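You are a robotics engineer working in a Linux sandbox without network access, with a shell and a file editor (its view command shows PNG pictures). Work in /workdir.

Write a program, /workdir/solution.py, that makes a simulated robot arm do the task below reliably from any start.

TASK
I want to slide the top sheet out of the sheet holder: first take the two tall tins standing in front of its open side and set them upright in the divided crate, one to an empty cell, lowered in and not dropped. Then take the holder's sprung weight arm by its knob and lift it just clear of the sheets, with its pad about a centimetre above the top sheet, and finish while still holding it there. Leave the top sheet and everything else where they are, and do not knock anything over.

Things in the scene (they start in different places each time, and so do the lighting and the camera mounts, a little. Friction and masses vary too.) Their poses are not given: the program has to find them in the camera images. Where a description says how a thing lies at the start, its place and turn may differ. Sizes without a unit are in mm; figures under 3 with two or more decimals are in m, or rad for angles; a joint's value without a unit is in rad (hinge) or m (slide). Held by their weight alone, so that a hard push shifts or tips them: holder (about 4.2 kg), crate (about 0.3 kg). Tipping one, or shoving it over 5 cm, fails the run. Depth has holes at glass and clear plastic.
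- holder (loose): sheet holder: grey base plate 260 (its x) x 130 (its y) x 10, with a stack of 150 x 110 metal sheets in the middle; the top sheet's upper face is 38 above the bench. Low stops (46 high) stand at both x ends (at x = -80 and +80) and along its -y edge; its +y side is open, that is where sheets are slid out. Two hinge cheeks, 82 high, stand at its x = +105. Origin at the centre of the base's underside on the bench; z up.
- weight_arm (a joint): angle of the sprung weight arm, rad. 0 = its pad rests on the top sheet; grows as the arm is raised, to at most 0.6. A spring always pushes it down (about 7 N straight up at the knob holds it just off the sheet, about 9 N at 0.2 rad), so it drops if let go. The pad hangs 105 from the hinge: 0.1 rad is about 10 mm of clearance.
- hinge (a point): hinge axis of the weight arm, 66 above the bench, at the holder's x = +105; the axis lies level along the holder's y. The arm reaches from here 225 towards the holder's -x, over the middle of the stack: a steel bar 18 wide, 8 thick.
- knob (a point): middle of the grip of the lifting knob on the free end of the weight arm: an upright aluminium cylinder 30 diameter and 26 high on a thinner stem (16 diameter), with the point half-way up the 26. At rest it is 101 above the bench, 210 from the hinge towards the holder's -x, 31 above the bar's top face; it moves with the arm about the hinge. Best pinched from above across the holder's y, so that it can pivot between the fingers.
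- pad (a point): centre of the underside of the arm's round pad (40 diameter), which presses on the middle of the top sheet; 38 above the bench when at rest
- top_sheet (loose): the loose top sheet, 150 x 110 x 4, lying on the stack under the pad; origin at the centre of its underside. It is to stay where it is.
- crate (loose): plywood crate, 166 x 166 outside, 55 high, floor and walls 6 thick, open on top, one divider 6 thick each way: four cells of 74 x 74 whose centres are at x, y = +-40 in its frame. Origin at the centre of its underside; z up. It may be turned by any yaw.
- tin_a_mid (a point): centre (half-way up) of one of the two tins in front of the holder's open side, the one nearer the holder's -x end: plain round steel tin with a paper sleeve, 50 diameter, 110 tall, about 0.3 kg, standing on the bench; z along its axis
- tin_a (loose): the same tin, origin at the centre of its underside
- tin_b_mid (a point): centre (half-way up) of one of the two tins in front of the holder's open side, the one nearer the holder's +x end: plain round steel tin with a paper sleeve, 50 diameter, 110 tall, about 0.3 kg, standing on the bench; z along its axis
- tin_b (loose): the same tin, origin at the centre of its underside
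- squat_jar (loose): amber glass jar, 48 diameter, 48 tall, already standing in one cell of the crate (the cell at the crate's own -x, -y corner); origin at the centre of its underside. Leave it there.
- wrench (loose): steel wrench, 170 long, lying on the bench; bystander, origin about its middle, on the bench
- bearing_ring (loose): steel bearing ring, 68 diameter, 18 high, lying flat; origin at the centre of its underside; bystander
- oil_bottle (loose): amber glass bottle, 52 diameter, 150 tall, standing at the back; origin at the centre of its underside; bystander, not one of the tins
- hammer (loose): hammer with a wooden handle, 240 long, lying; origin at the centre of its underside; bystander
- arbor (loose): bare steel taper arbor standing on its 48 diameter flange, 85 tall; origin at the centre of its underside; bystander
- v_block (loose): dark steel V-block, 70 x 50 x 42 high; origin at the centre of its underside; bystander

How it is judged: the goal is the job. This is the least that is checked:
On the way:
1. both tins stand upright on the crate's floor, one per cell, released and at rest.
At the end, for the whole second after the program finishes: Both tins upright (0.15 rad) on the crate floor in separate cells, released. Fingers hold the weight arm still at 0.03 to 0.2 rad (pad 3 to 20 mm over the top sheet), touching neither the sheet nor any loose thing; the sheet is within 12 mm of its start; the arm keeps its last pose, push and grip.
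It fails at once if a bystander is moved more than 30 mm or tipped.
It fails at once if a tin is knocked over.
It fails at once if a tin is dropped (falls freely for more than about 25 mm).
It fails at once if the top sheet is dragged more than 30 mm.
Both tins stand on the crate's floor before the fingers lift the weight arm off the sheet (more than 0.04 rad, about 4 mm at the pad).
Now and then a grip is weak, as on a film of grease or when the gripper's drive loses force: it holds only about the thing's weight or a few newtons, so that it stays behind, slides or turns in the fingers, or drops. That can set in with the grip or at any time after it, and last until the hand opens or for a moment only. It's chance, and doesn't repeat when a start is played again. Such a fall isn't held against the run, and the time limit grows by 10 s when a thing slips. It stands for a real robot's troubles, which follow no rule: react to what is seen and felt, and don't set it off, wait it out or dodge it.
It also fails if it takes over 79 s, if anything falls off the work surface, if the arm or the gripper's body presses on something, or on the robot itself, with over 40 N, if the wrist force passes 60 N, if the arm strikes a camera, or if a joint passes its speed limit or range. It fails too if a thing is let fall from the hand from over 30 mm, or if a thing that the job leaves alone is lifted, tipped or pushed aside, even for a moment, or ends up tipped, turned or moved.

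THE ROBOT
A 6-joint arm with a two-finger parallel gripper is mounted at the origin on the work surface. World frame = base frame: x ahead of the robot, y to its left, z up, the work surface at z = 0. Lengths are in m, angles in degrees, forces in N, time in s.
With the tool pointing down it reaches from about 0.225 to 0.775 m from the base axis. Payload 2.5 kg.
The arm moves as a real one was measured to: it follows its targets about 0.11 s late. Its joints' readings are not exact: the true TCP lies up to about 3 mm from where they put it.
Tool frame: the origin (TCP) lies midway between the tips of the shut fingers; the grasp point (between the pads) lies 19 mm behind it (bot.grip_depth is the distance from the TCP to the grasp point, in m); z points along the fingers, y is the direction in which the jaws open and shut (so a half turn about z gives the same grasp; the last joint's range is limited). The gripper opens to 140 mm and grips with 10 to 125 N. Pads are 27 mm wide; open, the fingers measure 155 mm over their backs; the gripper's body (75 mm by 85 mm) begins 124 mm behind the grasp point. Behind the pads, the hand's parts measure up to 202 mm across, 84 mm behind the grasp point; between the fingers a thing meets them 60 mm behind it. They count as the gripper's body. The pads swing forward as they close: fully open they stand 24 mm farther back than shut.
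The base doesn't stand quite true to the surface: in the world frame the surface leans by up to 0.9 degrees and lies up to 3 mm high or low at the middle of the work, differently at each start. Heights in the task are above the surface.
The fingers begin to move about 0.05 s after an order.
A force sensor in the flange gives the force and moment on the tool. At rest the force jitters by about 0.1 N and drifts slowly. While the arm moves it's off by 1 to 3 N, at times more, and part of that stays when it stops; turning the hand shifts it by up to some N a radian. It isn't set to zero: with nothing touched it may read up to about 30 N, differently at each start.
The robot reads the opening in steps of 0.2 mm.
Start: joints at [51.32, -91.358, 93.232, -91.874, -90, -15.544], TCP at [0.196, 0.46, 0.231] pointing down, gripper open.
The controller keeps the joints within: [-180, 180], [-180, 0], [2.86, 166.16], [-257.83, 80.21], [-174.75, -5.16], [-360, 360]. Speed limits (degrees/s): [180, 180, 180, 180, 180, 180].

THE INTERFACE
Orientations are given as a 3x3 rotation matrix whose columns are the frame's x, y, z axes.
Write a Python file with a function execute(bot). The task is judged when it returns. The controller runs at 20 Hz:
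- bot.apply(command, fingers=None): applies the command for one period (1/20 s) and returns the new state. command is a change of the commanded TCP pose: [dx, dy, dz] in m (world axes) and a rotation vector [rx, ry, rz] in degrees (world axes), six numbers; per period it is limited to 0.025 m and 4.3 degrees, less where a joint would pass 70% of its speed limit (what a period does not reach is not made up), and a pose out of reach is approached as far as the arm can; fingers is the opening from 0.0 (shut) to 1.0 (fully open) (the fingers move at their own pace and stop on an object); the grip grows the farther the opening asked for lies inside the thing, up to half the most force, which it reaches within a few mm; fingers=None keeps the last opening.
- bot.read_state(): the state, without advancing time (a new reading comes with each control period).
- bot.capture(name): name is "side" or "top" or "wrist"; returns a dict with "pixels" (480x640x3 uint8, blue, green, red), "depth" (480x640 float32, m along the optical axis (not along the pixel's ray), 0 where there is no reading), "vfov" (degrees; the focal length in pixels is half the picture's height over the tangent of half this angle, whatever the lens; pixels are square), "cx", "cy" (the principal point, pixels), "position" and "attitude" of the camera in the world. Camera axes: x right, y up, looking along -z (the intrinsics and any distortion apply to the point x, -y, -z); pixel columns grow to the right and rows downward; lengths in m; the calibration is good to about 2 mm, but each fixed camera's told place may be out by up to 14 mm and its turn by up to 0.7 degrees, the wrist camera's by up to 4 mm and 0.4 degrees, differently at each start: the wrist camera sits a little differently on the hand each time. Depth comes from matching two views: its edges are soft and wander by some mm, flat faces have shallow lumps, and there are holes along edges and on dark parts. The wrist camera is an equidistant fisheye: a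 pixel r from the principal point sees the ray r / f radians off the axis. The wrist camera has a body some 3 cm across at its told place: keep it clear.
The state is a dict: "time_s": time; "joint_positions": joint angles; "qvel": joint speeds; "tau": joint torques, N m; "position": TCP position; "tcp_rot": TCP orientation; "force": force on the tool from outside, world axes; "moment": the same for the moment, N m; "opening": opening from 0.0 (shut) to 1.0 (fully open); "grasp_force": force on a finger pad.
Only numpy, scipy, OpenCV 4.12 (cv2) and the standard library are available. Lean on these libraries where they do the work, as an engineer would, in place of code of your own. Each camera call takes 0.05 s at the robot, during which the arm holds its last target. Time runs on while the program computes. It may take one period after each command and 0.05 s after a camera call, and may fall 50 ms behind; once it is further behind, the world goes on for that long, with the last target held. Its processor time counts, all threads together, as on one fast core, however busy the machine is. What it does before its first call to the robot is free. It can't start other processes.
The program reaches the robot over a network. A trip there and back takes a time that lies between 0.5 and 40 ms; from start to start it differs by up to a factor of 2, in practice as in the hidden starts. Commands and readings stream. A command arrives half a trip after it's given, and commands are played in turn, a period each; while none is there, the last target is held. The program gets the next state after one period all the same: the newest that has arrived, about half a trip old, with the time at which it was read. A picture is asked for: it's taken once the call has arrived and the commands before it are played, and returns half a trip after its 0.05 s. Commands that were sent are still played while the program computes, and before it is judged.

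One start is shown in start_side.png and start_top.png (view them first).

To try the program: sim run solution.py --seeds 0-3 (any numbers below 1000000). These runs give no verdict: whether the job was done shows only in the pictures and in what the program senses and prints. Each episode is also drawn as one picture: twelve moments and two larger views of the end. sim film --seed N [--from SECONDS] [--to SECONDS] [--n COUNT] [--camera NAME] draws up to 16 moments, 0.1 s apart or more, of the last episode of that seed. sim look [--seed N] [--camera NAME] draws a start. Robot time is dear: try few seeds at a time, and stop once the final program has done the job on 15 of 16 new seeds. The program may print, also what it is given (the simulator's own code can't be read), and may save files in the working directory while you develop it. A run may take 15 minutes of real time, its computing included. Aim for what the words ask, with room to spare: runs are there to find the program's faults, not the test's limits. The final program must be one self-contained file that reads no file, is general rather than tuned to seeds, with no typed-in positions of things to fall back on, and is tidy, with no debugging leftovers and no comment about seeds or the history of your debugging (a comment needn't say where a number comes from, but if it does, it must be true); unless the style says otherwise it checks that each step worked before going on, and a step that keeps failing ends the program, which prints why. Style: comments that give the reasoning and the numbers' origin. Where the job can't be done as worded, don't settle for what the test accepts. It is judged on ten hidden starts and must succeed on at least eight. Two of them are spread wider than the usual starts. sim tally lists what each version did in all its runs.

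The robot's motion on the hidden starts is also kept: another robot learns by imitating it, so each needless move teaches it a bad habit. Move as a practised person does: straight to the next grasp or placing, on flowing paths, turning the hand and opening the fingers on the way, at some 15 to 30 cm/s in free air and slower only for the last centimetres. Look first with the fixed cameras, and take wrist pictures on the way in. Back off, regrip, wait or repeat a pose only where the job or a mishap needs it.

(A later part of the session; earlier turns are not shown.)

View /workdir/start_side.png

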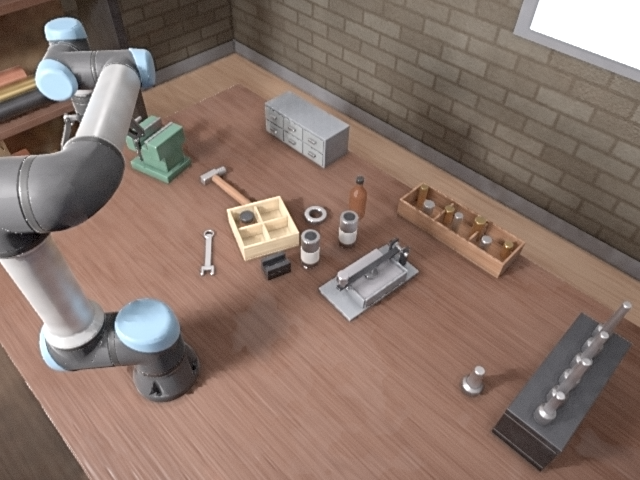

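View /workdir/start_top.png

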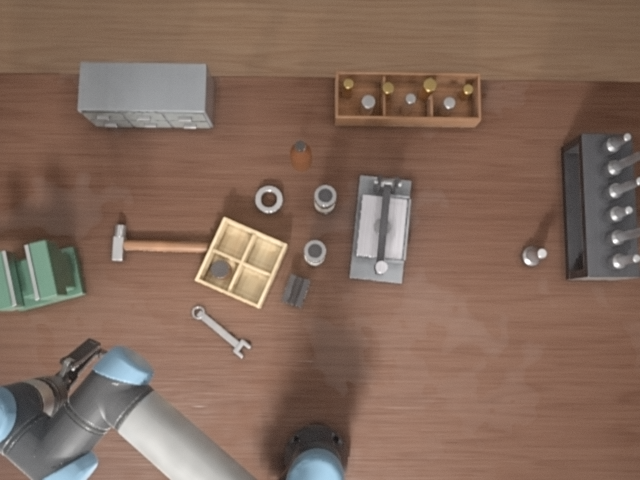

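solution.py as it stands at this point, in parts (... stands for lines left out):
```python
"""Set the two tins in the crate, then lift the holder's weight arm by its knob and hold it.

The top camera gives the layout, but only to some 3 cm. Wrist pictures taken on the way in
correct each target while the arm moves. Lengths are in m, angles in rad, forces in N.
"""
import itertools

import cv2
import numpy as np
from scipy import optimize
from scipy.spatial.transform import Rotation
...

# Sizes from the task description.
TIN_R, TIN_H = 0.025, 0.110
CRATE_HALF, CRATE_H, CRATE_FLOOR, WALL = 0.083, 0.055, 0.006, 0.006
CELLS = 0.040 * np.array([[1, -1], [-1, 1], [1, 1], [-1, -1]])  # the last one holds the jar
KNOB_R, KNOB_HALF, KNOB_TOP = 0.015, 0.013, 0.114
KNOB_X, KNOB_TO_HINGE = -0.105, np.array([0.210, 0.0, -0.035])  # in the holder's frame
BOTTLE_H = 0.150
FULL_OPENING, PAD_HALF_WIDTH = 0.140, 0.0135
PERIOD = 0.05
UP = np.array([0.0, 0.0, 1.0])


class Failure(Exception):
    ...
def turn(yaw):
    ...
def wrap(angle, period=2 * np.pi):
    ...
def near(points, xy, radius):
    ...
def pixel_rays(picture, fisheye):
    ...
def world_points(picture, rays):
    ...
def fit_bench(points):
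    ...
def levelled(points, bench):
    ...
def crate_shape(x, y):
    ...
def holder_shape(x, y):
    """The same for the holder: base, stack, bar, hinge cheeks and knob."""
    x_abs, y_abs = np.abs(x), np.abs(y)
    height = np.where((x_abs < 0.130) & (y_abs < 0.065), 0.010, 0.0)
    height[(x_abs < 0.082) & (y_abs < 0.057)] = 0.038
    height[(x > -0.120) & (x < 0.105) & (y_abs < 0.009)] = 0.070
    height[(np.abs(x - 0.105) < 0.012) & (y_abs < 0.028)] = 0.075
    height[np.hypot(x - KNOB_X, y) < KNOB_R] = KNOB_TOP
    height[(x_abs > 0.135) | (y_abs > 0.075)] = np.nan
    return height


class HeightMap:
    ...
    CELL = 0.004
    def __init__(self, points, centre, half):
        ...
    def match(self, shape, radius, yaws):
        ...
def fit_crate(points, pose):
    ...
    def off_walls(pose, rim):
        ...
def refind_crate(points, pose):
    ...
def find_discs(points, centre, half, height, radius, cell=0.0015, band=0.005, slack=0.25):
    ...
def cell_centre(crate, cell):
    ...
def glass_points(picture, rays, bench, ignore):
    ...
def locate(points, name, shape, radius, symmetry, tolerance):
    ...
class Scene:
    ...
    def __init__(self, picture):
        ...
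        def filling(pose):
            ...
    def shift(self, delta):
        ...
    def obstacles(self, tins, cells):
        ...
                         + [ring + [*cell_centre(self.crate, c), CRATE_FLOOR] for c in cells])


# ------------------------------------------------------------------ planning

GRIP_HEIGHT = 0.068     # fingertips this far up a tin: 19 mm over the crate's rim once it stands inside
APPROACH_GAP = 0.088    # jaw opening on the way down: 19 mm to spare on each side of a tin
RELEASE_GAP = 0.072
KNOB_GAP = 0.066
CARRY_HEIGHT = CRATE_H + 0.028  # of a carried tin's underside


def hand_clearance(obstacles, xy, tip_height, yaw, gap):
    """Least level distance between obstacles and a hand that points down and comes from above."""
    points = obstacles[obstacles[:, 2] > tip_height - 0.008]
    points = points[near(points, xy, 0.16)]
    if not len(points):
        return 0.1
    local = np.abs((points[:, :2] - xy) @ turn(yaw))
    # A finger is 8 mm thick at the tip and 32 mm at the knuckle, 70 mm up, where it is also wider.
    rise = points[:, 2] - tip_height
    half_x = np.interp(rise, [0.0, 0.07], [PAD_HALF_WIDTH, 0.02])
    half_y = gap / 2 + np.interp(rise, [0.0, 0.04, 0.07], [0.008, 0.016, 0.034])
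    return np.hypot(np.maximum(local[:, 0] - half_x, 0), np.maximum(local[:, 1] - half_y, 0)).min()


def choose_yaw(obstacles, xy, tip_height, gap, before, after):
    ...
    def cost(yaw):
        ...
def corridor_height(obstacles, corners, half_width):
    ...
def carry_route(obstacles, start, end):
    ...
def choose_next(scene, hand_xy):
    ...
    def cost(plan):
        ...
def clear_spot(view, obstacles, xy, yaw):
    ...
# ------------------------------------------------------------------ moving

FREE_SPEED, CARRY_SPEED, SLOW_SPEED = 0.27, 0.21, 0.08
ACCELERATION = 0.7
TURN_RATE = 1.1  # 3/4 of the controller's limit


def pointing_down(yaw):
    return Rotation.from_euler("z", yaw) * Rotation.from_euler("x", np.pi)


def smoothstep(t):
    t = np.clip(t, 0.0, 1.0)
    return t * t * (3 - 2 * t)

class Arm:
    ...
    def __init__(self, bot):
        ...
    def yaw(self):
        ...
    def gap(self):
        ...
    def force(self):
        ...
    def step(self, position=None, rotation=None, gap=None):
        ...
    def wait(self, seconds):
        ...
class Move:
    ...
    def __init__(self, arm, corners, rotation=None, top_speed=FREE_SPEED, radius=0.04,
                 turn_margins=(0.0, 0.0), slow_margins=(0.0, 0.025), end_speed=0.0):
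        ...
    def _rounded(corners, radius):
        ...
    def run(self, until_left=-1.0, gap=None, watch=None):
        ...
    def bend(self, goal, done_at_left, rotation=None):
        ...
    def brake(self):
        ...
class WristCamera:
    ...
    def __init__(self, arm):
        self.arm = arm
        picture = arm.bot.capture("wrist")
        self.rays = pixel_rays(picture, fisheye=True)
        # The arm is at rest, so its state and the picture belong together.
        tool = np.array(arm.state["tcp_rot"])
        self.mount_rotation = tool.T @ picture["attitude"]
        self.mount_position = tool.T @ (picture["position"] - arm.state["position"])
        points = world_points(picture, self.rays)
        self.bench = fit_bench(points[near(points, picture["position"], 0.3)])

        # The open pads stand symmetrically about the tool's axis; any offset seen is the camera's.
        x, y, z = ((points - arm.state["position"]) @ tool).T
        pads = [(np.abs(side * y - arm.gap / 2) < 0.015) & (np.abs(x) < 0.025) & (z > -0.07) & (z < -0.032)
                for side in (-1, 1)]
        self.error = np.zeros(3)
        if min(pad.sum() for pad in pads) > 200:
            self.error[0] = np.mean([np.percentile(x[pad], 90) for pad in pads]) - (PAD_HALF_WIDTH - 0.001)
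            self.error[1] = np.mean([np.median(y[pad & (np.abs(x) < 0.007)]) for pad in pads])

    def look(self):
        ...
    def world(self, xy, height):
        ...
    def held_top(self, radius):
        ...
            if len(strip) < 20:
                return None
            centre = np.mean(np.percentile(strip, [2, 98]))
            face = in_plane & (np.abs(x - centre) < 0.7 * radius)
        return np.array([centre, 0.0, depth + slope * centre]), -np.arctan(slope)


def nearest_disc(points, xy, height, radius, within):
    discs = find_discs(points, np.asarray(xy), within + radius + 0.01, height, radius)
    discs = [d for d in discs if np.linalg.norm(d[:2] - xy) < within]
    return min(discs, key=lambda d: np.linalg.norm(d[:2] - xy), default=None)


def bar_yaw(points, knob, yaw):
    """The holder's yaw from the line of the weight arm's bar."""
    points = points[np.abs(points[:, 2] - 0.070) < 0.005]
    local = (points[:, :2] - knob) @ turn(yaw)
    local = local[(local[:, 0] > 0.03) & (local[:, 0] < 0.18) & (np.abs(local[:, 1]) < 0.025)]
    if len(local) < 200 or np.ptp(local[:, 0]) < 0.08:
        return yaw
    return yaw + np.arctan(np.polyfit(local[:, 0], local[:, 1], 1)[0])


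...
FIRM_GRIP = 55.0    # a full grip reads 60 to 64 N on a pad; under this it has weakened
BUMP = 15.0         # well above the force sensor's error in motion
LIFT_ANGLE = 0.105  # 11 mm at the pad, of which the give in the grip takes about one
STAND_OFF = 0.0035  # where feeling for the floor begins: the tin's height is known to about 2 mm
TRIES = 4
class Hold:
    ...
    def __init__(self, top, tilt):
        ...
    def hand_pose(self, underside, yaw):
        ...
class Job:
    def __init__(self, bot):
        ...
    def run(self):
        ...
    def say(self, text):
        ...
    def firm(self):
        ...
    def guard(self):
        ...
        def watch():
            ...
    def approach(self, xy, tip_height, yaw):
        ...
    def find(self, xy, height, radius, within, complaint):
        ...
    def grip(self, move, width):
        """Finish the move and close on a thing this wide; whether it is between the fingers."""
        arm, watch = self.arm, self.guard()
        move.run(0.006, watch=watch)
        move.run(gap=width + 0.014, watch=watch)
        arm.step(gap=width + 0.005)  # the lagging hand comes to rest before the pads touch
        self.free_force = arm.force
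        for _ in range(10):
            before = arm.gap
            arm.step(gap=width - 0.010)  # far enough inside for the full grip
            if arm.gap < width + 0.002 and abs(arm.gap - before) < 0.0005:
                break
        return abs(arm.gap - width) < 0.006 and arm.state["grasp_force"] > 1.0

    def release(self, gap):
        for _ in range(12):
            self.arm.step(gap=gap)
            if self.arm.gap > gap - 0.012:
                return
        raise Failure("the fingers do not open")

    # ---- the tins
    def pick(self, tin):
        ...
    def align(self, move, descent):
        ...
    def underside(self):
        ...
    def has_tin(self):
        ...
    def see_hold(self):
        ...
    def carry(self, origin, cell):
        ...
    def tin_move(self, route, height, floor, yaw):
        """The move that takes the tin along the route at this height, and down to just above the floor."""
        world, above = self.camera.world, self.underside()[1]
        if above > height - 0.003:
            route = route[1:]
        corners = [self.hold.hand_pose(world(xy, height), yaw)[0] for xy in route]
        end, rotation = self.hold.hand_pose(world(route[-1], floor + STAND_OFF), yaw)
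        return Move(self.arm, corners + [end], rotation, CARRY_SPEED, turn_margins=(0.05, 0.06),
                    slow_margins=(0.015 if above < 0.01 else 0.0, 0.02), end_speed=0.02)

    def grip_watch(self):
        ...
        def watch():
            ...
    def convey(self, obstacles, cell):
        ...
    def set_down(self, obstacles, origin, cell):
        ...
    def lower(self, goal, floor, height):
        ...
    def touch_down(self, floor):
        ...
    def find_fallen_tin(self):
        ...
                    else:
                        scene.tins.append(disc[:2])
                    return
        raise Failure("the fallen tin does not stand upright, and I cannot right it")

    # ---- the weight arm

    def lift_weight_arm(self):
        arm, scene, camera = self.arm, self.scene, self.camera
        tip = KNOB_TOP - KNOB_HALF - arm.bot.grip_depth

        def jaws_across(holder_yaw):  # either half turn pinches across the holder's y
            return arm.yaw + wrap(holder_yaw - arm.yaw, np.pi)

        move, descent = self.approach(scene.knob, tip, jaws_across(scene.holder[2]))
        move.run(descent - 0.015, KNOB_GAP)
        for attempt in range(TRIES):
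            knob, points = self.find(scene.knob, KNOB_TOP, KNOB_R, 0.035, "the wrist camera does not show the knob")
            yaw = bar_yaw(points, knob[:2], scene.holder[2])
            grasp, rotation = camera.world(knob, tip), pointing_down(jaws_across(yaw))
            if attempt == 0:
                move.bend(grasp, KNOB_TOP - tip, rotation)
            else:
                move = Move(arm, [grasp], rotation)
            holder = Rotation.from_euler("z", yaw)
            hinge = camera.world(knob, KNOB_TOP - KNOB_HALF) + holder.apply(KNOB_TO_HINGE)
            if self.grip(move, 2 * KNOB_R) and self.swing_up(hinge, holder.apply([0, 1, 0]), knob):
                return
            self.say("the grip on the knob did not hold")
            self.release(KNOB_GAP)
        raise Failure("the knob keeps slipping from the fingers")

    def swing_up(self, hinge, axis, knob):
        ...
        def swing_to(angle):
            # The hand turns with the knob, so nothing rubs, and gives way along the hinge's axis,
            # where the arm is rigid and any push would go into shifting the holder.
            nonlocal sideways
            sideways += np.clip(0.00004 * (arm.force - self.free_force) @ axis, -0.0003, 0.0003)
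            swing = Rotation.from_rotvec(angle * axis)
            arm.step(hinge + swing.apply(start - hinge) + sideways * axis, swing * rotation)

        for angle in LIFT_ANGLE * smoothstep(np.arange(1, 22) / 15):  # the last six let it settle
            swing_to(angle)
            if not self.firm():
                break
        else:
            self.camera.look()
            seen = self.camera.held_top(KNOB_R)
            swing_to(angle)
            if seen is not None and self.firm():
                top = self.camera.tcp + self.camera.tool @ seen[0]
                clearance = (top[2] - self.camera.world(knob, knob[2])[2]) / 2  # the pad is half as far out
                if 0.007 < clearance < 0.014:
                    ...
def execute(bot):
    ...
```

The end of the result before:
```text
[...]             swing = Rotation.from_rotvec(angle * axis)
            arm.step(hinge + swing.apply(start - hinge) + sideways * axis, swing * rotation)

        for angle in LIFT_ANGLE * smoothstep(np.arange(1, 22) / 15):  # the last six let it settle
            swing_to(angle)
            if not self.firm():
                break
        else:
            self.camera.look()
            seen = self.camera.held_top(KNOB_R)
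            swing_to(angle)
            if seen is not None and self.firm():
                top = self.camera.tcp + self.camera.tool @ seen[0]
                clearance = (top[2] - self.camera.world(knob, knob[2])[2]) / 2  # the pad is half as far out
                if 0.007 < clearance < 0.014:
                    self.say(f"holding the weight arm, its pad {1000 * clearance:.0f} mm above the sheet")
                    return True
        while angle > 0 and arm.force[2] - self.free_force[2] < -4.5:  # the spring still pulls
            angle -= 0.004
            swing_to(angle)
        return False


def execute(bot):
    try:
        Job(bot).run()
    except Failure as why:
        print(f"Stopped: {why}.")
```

```bash
cd /workdir; python3 - <<'E'
s=open('solution.py').read()
def rep(a,b):
    global s
    assert s.count(a)==1,a
    s=s.replace(a,b)
rep('''    # A finger is 8 mm thick at the tip and 32 mm at the knuckle, 70 mm up, where it is also wider.
''','''    # The task's 155 and 202 mm over the open hand make a finger 8 mm thick at the tip and 31 mm
    # at the knuckle, some 70 mm up.
''')
rep("np.interp(rise, [0.0, 0.04, 0.07], [0.008, 0.016, 0.034])","np.interp(rise, [0.0, 0.07], [0.008, 0.031])")
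rep('''        return Move(self.arm, corners + [end], rotation, CARRY_SPEED, turn_margins=(0.05, 0.06),
''','''        radius = np.clip(height - CRATE_H + 0.012, 0.012, 0.04)  # so the corner is done above the rim
        return Move(self.arm, corners + [end], rotation, CARRY_SPEED, radius, turn_margins=(0.05, 0.06),
''')
rep("                if 0.007 < clearance < 0.014:","                if 0.009 < clearance < 0.014:  # less means that the knob is creeping out")
rep('''correct each target while the arm moves. Lengths are in m, angles in rad, forces in N.
''','''correct each target while the arm moves. Pad force and wrist pictures watch every grip: a tin
that slips is stood on the nearest safe place and gripped afresh, and so is the knob let down and
taken again. A tin that has fallen on its side ends the job.
Lengths are in m, angles in rad, forces in N.
''')
rep('''RELEASE_GAP = 0.072
KNOB_GAP = 0.066
CARRY_HEIGHT = CRATE_H + 0.028  # of a carried tin's underside
''','''RELEASE_GAP = 0.072     # 11 mm a side frees a tin and keeps clear of one in the next cell
KNOB_GAP = 0.066        # 18 mm to spare on each side of the knob
CARRY_HEIGHT = CRATE_H + 0.028  # of a carried tin's underside: low, but with room for it to slide a little
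''')
rep('''            self.error[0] = np.mean(''','''            # The pad's edge nearest the camera is sharp; nine tenths of its points end 1 mm short of it.
            self.error[0] = np.mean(''')
rep("points = points[np.abs(points[:, 2] - 0.070) < 0.005]","points = points[np.abs(points[:, 2] - BAR_TOP) < 0.005]")
rep("(y_abs < 0.009)] = 0.070","(y_abs < 0.009)] = BAR_TOP")
rep("BOTTLE_H = 0.150","BAR_TOP, BOTTLE_H = 0.070, 0.150")
rep("def nearest_disc(points, xy, height, radius, within):\n",'def nearest_disc(points, xy, height, radius, within):\n    """The round top nearest to xy in a wrist picture, or None."""\n')
rep("def pointing_down(yaw):\n",'def pointing_down(yaw):\n    """The hand pointing down, its x axis (the camera\'s side) towards yaw."""\n')
rep("    def lift_weight_arm(self):\n",'    def lift_weight_arm(self):\n        """Pinch the knob across the holder\'s y and raise it; on a slip, take it again."""\n')
rep("    def release(self, gap):\n",'    def release(self, gap):\n        """Open towards gap; returns once the pads are well clear, the rest happens on the way."""\n')
rep("        self.free_force = arm.force\n","        self.free_force = arm.force\n")
rep("            sideways += np.clip(0.00004","            # The gain, 0.04 mm a newton each period, is kept low because the arm follows late.\n            sideways += np.clip(0.00004")
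open('solution.py','w').write(s)
E
sed -i 's/^T1=.*/T1=(0.6,2.2); DUR=[99,99,.15]; WEAK=50.02/' inj.py; mv logs/* old/; cat solution.py rec.py inj.py > devi.py; sim run devi.py --seeds 36-41 | grep -v -e printed -e drawn
```

```text
seed 36: ran (20.03 s, 0.44 s of it while the program computed)
  peaks (forces smoothed over 0.04 s; joint_speed as a share of its limit): {'wrist_N': 22.62, 'joint_speed': 0.35}
    PLAN {1: (1.5746861596405166, 99), 'k': (0.5541625880157194, 0.1)}
      6.2 s: the grip faltered: 0 N now, the tin has slid 26 mm
      7.2 s: the grip faltered: 11 N now, the tin has slid 26 mm
      8.7 s: a tin stands in the crate
     13.8 s: a tin stands in the crate
     16.7 s: the grip on the knob did not hold
     18.7 s: holding the weight arm, its pad 10 mm above the sheet
    /workdir/logs/r23668.pkl
seed 37: ran (24.14 s, 0.44 s of it while the program computed)
  peaks (forces smoothed over 0.04 s; joint_speed as a share of its limit): {'wrist_N': 21.09, 'joint_speed': 0.28}
    PLAN {1: (0.9366962680236839, 99), 'k': (0.34745507232969286, 99)}
      5.3 s: the grip faltered: 0 N now, the tin has slid 21 mm
      6.0 s: the grip faltered: 15 N now, the tin has slid 27 mm
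     10.7 s: a tin stands in the crate
     17.3 s: a tin stands in the crate
     21.1 s: the grip on the knob did not hold
     22.8 s: holding the weight arm, its pad 10 mm above the sheet
    /workdir/logs/r23669.pkl
seed 38: ran (20.94 s, 0.44 s of it while the program computed)
  peaks (forces smoothed over 0.04 s; joint_speed as a share of its limit): {'wrist_N': 17.09, 'joint_speed': 0.26}
    PLAN {1: (1.2360077474344904, 0.15), 'k': (0.7985785566469542, 99)}
      5.5 s: the grip faltered: 3 N now, the tin has slid -1 mm
      5.7 s: the grip faltered: 63 N now, the tin has slid -1 mm
      7.8 s: a tin stands in the crate
     14.4 s: a tin stands in the crate
     17.6 s: the grip on the knob did not hold
     19.6 s: holding the weight arm, its pad 10 mm above the sheet
    /workdir/logs/r23671.pkl
seed 39: ran (21.83 s, 0.44 s of it while the program computed)
  peaks (forces smoothed over 0.04 s; joint_speed as a share of its limit): {'wrist_N': 13.86, 'joint_speed': 0.22}
    PLAN {1: (2.01034231712655, 0.15), 'k': (0.43792801211793586, 0.1)}
      6.4 s: the grip faltered: 1 N now, the tin has slid 27 mm
      6.6 s: the grip faltered: 63 N now, the tin has slid 28 mm
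      8.8 s: a tin stands in the crate
     15.0 s: a tin stands in the crate
     18.6 s: the grip on the knob did not hold
     20.5 s: holding the weight arm, its pad 10 mm above the sheet
    /workdir/logs/r23670.pkl
seed 40: ran (9.11 s, 0.37 s of it while the program computed)
  peaks (forces smoothed over 0.04 s; joint_speed as a share of its limit): {'wrist_N': 10.95, 'joint_speed': 0.23}
    PLAN {1: (1.0764733285909474, 0.15), 'k': (0.38165571284517763, 99)}
      5.2 s: the grip faltered: 0 N now, the tin has slid 42 mm
      5.4 s: the tin has fallen from the fingers
    Stopped: the fallen tin does not stand upright, and I cannot right it.
    /workdir/logs/r26650.pkl
seed 41: ran (19.92 s, 0.36 s of it while the program computed)
  peaks (forces smoothed over 0.04 s; joint_speed as a share of its limit): {'wrist_N': 12.07, 'joint_speed': 0.23}
    PLAN {1: (2.122604794966909, 99), 'k': (0.3632623749463705, 99)}
      6.5 s: the grip faltered: 2 N now, the tin has slid 24 mm
      7.3 s: a tin stands in the crate
     12.6 s: a tin stands in the crate
     16.9 s: the grip on the knob did not hold
     18.6 s: holding the weight arm, its pad 10 mm above the sheet
    /workdir/logs/r26653.pkl
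6 run
```

```bash
cd /workdir; sim run solution.py --seeds 100-107 | grep -v -e printed;  sim run solution.py --seeds 108-115 | grep -v -e printed
```

```text
seed 100: ran (20.63 s, 0.4 s of it while the program computed)
  peaks (forces smoothed over 0.04 s; joint_speed as a share of its limit): {'wrist_N': 12.49, 'joint_speed': 0.24}
      8.5 s: a tin stands in the crate
     15.2 s: a tin stands in the crate
     19.3 s: holding the weight arm, its pad 10 mm above the sheet
seed 101: ran (17.84 s, 0.38 s of it while the program computed)
  peaks (forces smoothed over 0.04 s; joint_speed as a share of its limit): {'wrist_N': 19.68, 'joint_speed': 0.2}
      8.2 s: a tin stands in the crate
     13.2 s: a tin stands in the crate
     16.5 s: holding the weight arm, its pad 10 mm above the sheet
seed 102: ran (20.44 s, 0.39 s of it while the program computed)
  peaks (forces smoothed over 0.04 s; joint_speed as a share of its limit): {'wrist_N': 15.88, 'joint_speed': 0.24}
      4.3 s: the grip faltered: 11 N now, the tin has slid 9 mm
      8.9 s: a tin stands in the crate
     15.6 s: a tin stands in the crate
     19.1 s: holding the weight arm, its pad 10 mm above the sheet
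seed 103: ran (21.29 s, 0.4 s of it while the program computed)
  peaks (forces smoothed over 0.04 s; joint_speed as a share of its limit): {'wrist_N': 18.47, 'joint_speed': 0.21}
      8.4 s: a tin stands in the crate
     15.9 s: a tin stands in the crate
     20.0 s: holding the weight arm, its pad 10 mm above the sheet
seed 104: ran (19.73 s, 0.38 s of it while the program computed)
  peaks (forces smoothed over 0.04 s; joint_speed as a share of its limit): {'wrist_N': 14.54, 'joint_speed': 0.23}
      7.7 s: a tin stands in the crate
     14.4 s: a tin stands in the crate
     18.4 s: holding the weight arm, its pad 10 mm above the sheet
seed 105: ran (20.8 s, 0.37 s of it while the program computed)
  peaks (forces smoothed over 0.04 s; joint_speed as a share of its limit): {'wrist_N': 14.15, 'joint_speed': 0.21}
      7.9 s: a tin stands in the crate
     15.7 s: a tin stands in the crate
     19.5 s: holding the weight arm, its pad 10 mm above the sheet
seed 106: ran (26.46 s, 0.38 s of it while the program computed)
  peaks (forces smoothed over 0.04 s; joint_speed as a share of its limit): {'wrist_N': 15.45, 'joint_speed': 0.22}
      9.2 s: a tin stands in the crate
     12.9 s: the grip faltered: 8 N now, the tin has slid 9 mm
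     14.4 s: the grip faltered: 12 N now, the tin has slid 13 mm
     20.7 s: a tin stands in the crate
     25.1 s: holding the weight arm, its pad 10 mm above the sheet
seed 107: ran (19.92 s, 0.38 s of it while the program computed)
  peaks (forces smoothed over 0.04 s; joint_speed as a share of its limit): {'wrist_N': 13.37, 'joint_speed': 0.22}
      8.2 s: a tin stands in the crate
     14.7 s: a tin stands in the crate
     18.6 s: holding the weight arm, its pad 10 mm above the sheet
seed 100 drawn, picture: /workdir/pics/film_62_100.png
seed 101 drawn, picture: /workdir/pics/film_62_101.png
seed 102 drawn, picture: /workdir/pics/film_62_102.png
seed 103 drawn, picture: /workdir/pics/film_62_103.png
seed 104 drawn, picture: /workdir/pics/film_62_104.png
seed 105 drawn, picture: /workdir/pics/film_62_105.png
seed 106 drawn, picture: /workdir/pics/film_62_106.png
seed 107 drawn, picture: /workdir/pics/film_62_107.png
8 run
seed 108: ran (19.95 s, 0.4 s of it while the program computed)
  peaks (forces smoothed over 0.04 s; joint_speed as a share of its limit): {'wrist_N': 13.0, 'joint_speed': 0.21}
      9.1 s: a tin stands in the crate
     15.0 s: a tin stands in the crate
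     18.6 s: holding the weight arm, its pad 10 mm above the sheet
seed 109: ran (18.96 s, 0.42 s of it while the program computed)
  peaks (forces smoothed over 0.04 s; joint_speed as a share of its limit): {'wrist_N': 15.13, 'joint_speed': 0.29}
      7.5 s: a tin stands in the crate
     13.9 s: a tin stands in the crate
     17.7 s: holding the weight arm, its pad 10 mm above the sheet
seed 110: ran (17.01 s, 0.41 s of it while the program computed)
  peaks (forces smoothed over 0.04 s; joint_speed as a share of its limit): {'wrist_N': 15.88, 'joint_speed': 0.22}
      7.6 s: a tin stands in the crate
     12.3 s: a tin stands in the crate
     15.7 s: holding the weight arm, its pad 10 mm above the sheet
seed 111: ran (20.79 s, 0.39 s of it while the program computed)
  peaks (forces smoothed over 0.04 s; joint_speed as a share of its limit): {'wrist_N': 10.91, 'joint_speed': 0.25}
      7.6 s: a tin stands in the crate
     10.1 s: the grip faltered: 11 N now, the tin has slid 9 mm
     15.8 s: a tin stands in the crate
     19.5 s: holding the weight arm, its pad 10 mm above the sheet
seed 112: ran (17.85 s, 0.39 s of it while the program computed)
  peaks (forces smoothed over 0.04 s; joint_speed as a share of its limit): {'wrist_N': 13.37, 'joint_speed': 0.37}
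      4.8 s: the grip faltered: 68 N now, the tin has slid 4 mm
      7.5 s: a tin stands in the crate
     13.1 s: a tin stands in the crate
     16.6 s: holding the weight arm, its pad 10 mm above the sheet
seed 113: ran (19.54 s, 0.36 s of it while the program computed)
  peaks (forces smoothed over 0.04 s; joint_speed as a share of its limit): {'wrist_N': 12.75, 'joint_speed': 0.22}
      8.0 s: a tin stands in the crate
     14.3 s: a tin stands in the crate
     18.2 s: holding the weight arm, its pad 10 mm above the sheet
seed 114: ran (19.48 s, 0.33 s of it while the program computed)
  peaks (forces smoothed over 0.04 s; joint_speed as a share of its limit): {'wrist_N': 13.18, 'joint_speed': 0.24}
      8.4 s: a tin stands in the crate
     14.4 s: a tin stands in the crate
     18.2 s: holding the weight arm, its pad 10 mm above the sheet
seed 115: ran (18.67 s, 0.41 s of it while the program computed)
  peaks (forces smoothed over 0.04 s; joint_speed as a share of its limit): {'wrist_N': 16.23, 'joint_speed': 0.21}
      4.6 s: the grip faltered: 43 N now, the tin has slid -1 mm
      9.2 s: a tin stands in the crate
     13.9 s: a tin stands in the crate
     17.4 s: holding the weight arm, its pad 10 mm above the sheet
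seed 108 drawn, picture: /workdir/pics/film_70_108.png
seed 109 drawn, picture: /workdir/pics/film_70_109.png
seed 110 drawn, picture: /workdir/pics/film_70_110.png
seed 111 drawn, picture: /workdir/pics/film_70_111.png
seed 112 drawn, picture: /workdir/pics/film_70_112.png
seed 113 drawn, picture: /workdir/pics/film_70_113.png
seed 114 drawn, picture: /workdir/pics/film_70_114.png
seed 115 drawn, picture: /workdir/pics/film_70_115.png
8 run
```

```bash
cd /workdir; for s in $(seq 100 115); do p=$(sim look --seed $s --camera top | awk '{print $2}'); cp $p data/top_$s.png; done; python3 - <<'E'
import cv2,numpy as np,glob
T=[];W=[]
for s in range(100,116):
    f=cv2.imread(glob.glob('pics/film_*_%d.png'%s)[0]); e=f[675:,600:]; a=cv2.resize(cv2.imread('data/top_%d.png'%s),(600,450),interpolation=cv2.INTER_AREA)
    ga,ge=[cv2.cvtColor(x,cv2.COLOR_BGR2GRAY) for x in (a,e)]
    o=np.dstack([ge,ge,ga])[80:350,120:480]; o=cv2.resize(o,(480,360)); cv2.putText(o,str(s),(5,20),0,.7,(0,255,255),2); T.append(o)
    W.append(cv2.resize(f[675:,:600],(480,360)))
for n,I in (('m.png',T),('m2.png',W)): cv2.imwrite(n,np.vstack([np.hstack(I[i:i+4]) for i in range(0,16,4)]))
E
sim tally; awk 'length>120' solution.py; grep -n -i -e dbg -e seed solution.py; wc -l solution.py
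```

View /workdir/m.png

View /workdir/m2.png

```text
version 1, grab.py: 10 runs, on seeds 0-9; peak wrist force 0 N, highest fall 0 mm, largest shift of a thing to be left alone 0 mm
version 2, dev.py: 14 runs, on seeds 0-13; peak wrist force 25 N, highest fall 0 mm, largest shift of a thing to be left alone 0 mm
version 3, dev.py: 12 runs, on seeds 12-23; peak wrist force 17 N, highest fall 0 mm, largest shift of a thing to be left alone 0 mm
version 4, devi.py: 6 runs, on seeds 24-29; peak wrist force 24 N, highest fall 0 mm, largest shift of a thing to be left alone 0 mm
version 5, devi.py: 6 runs, on seeds 30-35; peak wrist force 16 N, highest fall 57 mm, largest shift of a thing to be left alone 6 mm
version 6, devi.py: 6 runs, on seeds 36-41; peak wrist force 23 N, highest fall 44 mm, largest shift of a thing to be left alone 21 mm
version 7, solution.py as it stands: 16 runs, on seeds 100-115; peak wrist force 20 N, highest fall 0 mm, largest shift of a thing to be left alone 0 mm
975 solution.py
```

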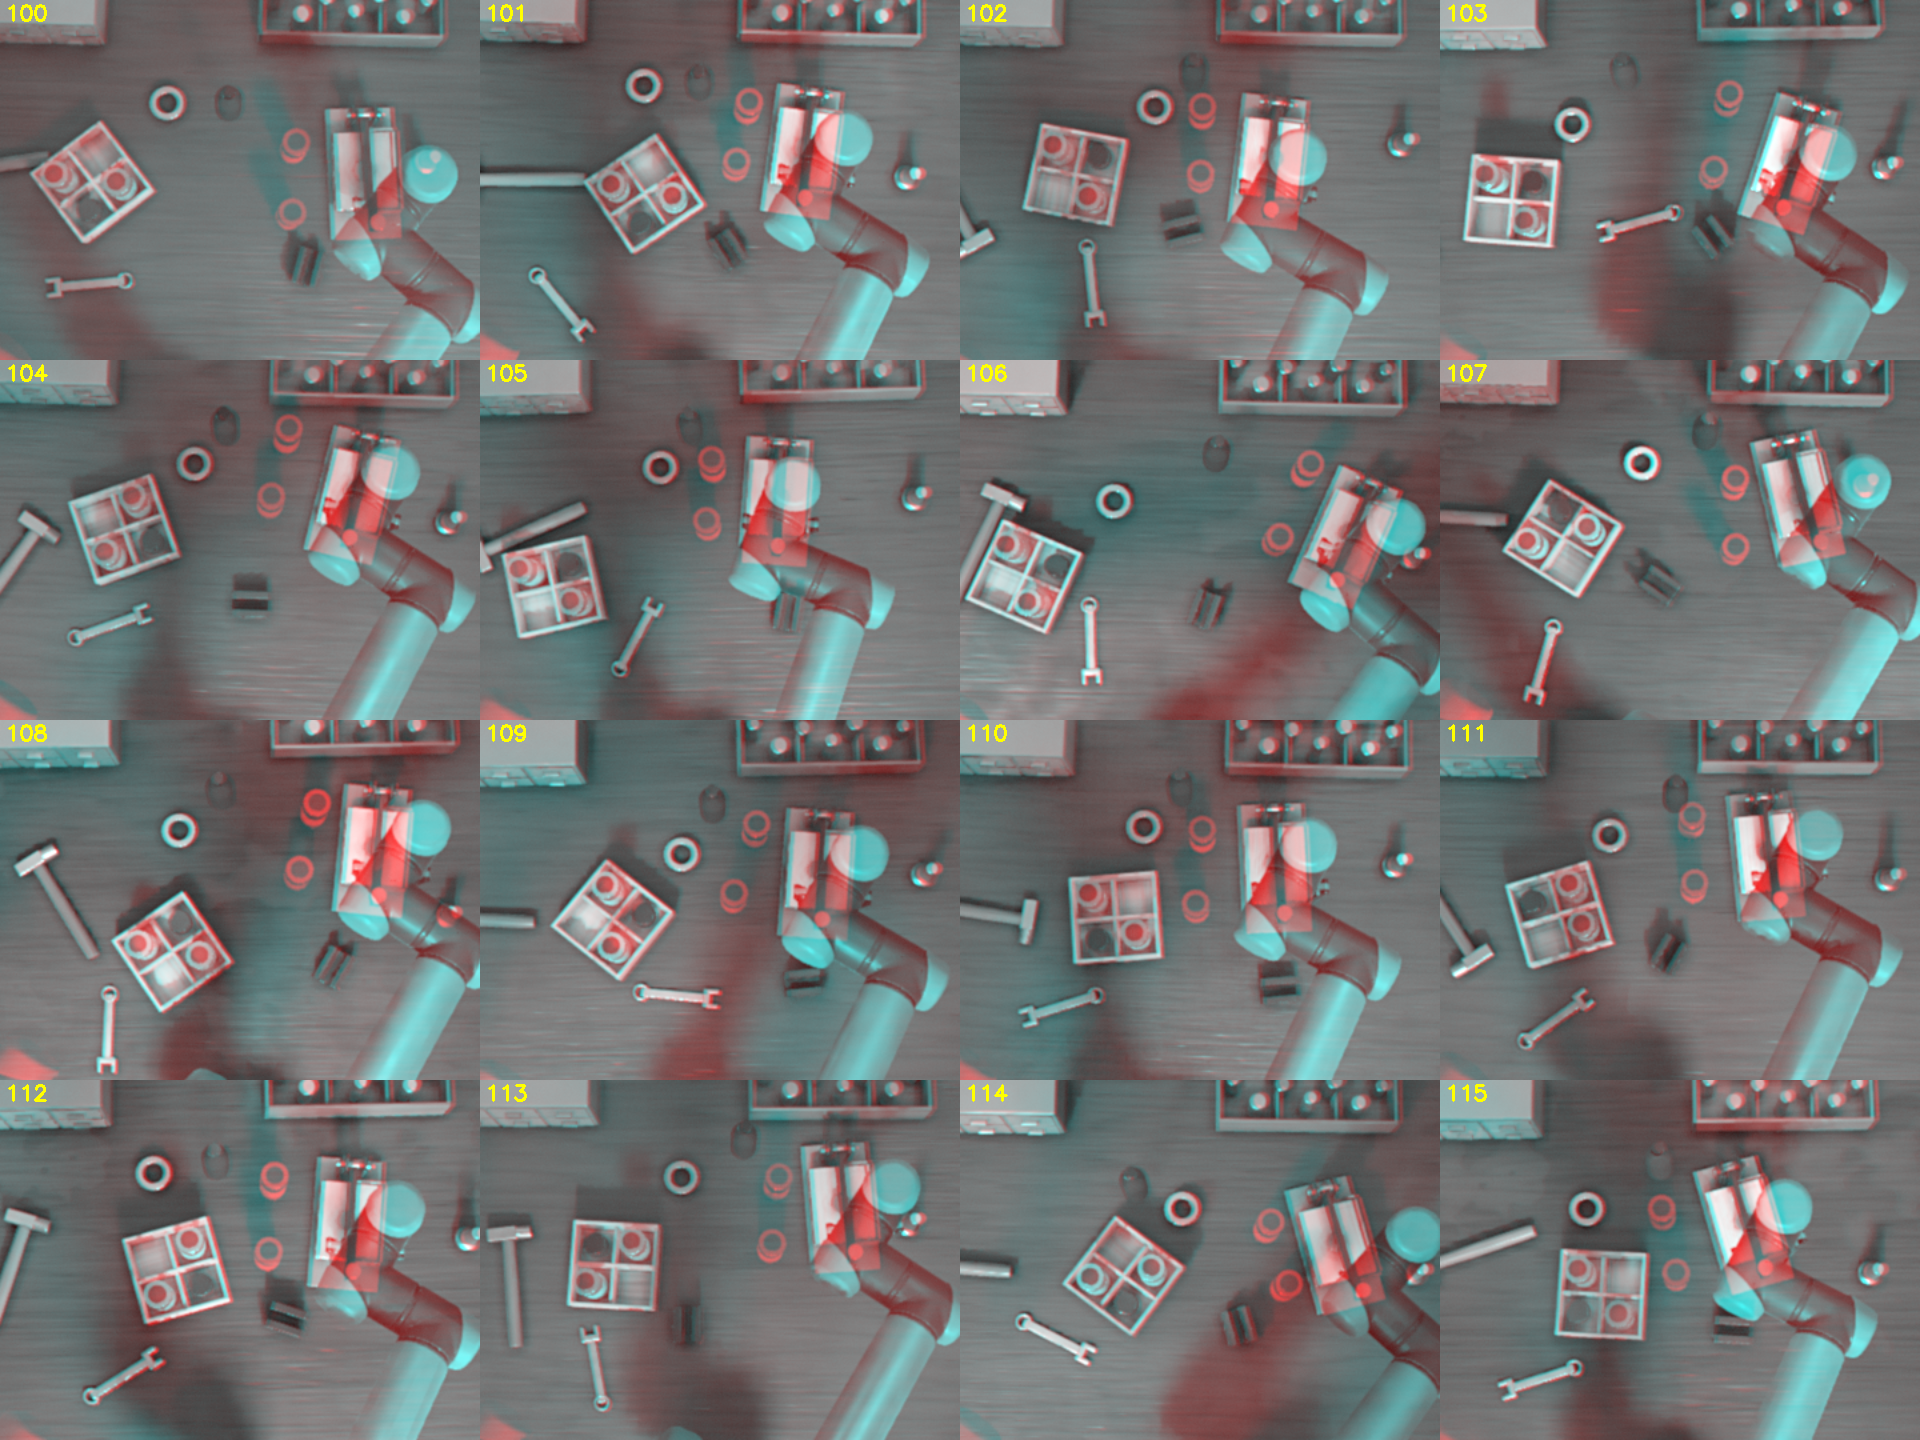

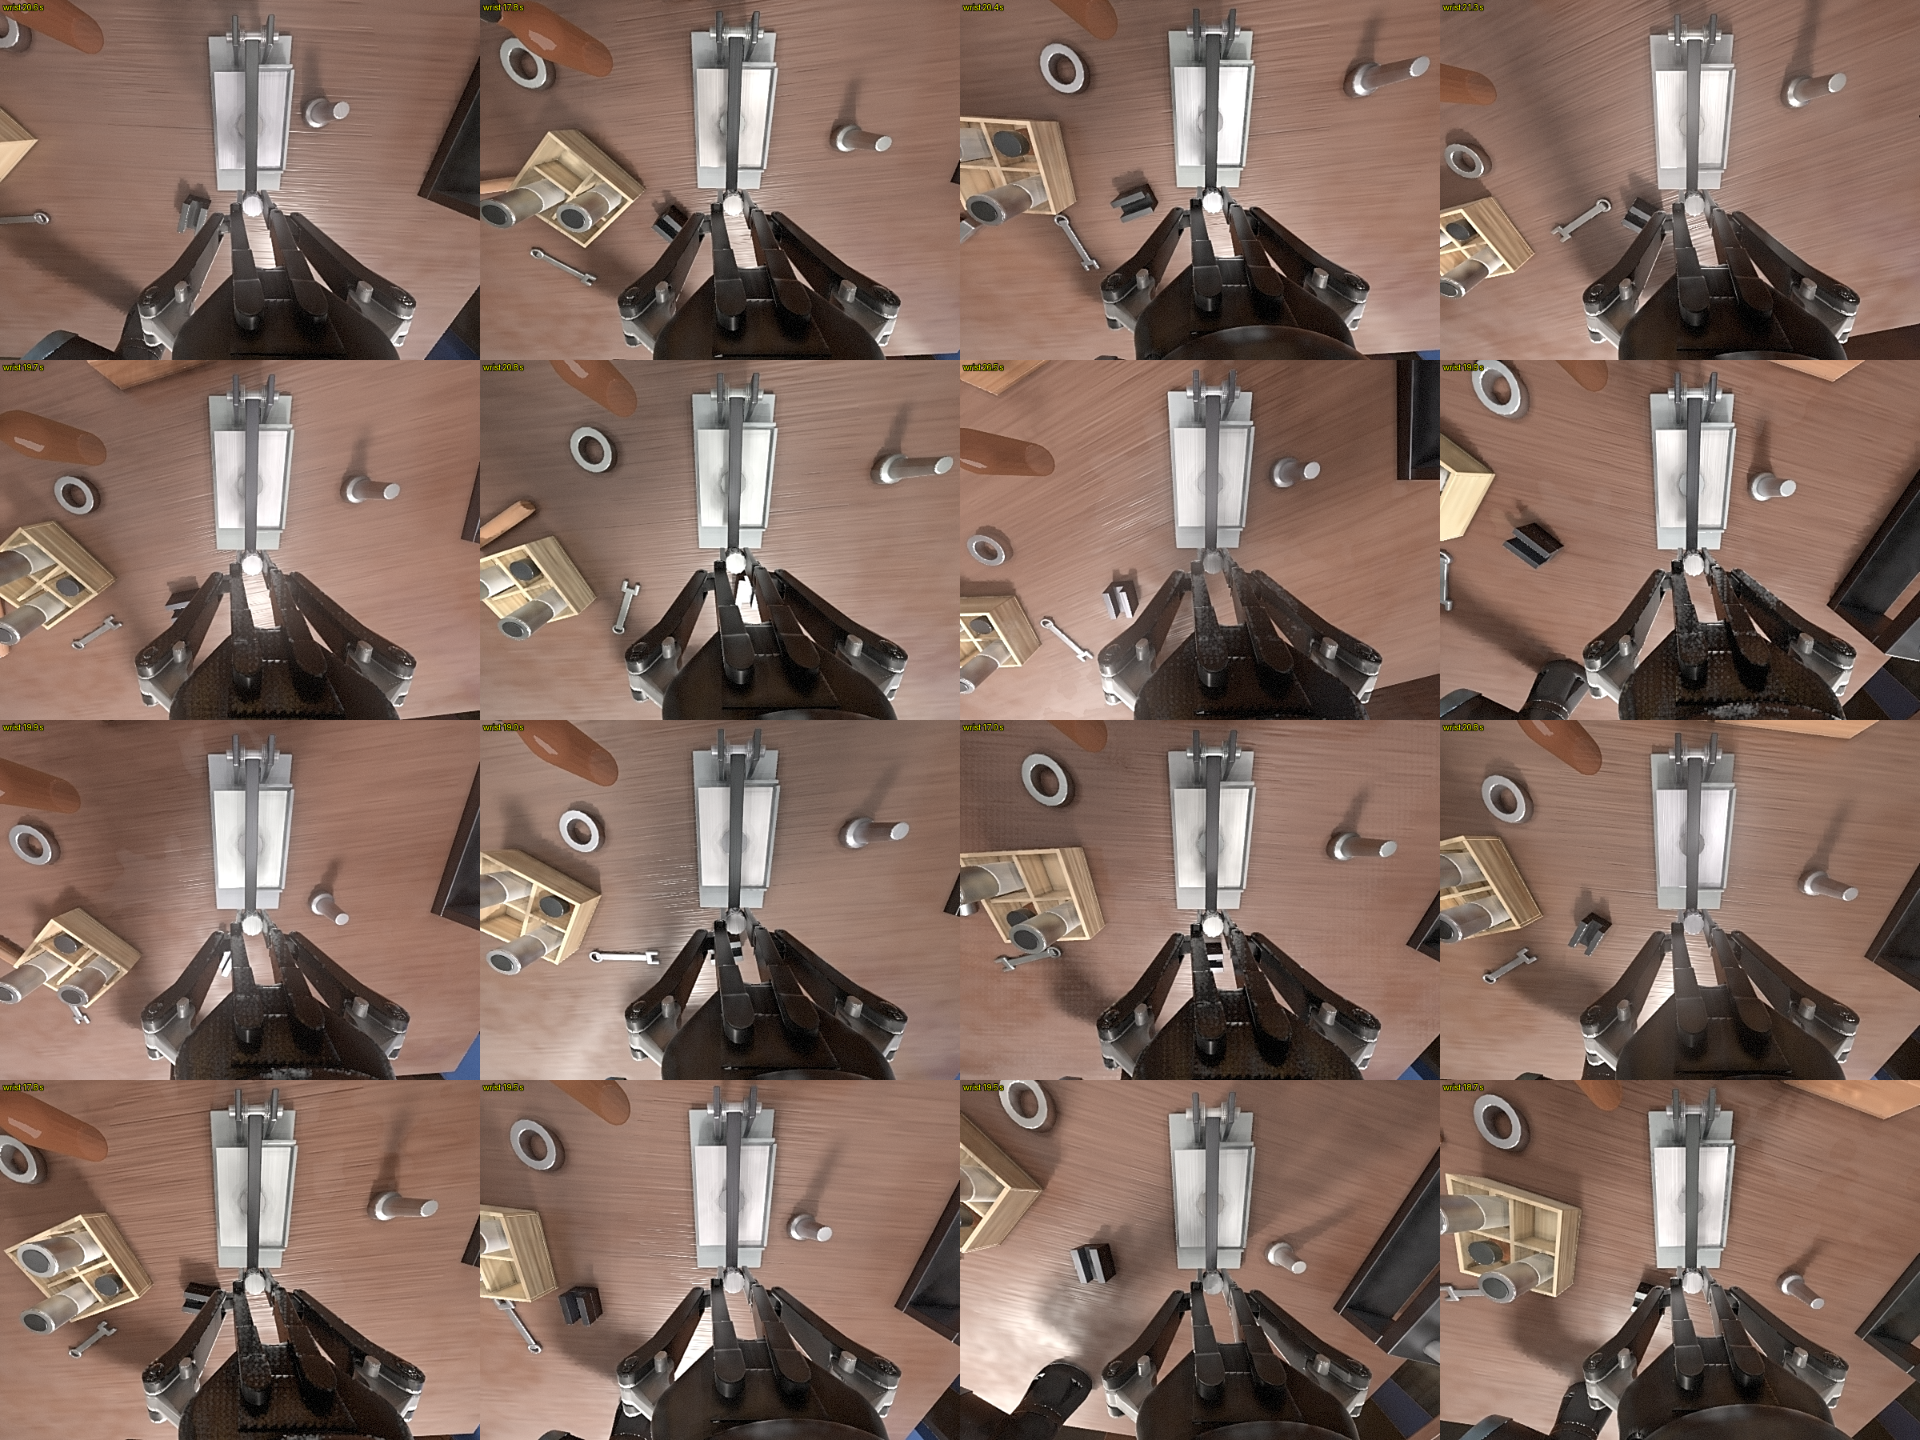

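```bash
cd /workdir; python3 - <<'E'
import ast,re,collections
src=open('solution.py').read(); t=ast.parse(src)
names=[n.name for n in ast.walk(t) if isinstance(n,(ast.FunctionDef,ast.ClassDef))]+re.findall(r'\b[A-Z][A-Z_]{2,}\b',src)
print('unused:',[n for n in set(names) if len(re.findall(r'\b%s\b'%n,src))<2])
print('dups:',[n for n,c in collections.Counter(n.name for n in ast.walk(t) if isinstance(n,ast.FunctionDef)).items() if c>1])
E
grep -n -e "^import" -e "^from" -e "open(" solution.py
```

```text
unused: ['TM_CCORR', 'CHAIN_APPROX_NONE', 'RETR_EXTERNAL', 'execute', 'MORPH_GRADIENT']
dups: ['__init__', 'cost', 'run', 'watch']
9:import itertools
11:import cv2
12:import numpy as np
13:from scipy import optimize
14:from scipy.spatial.transform import Rotation
```

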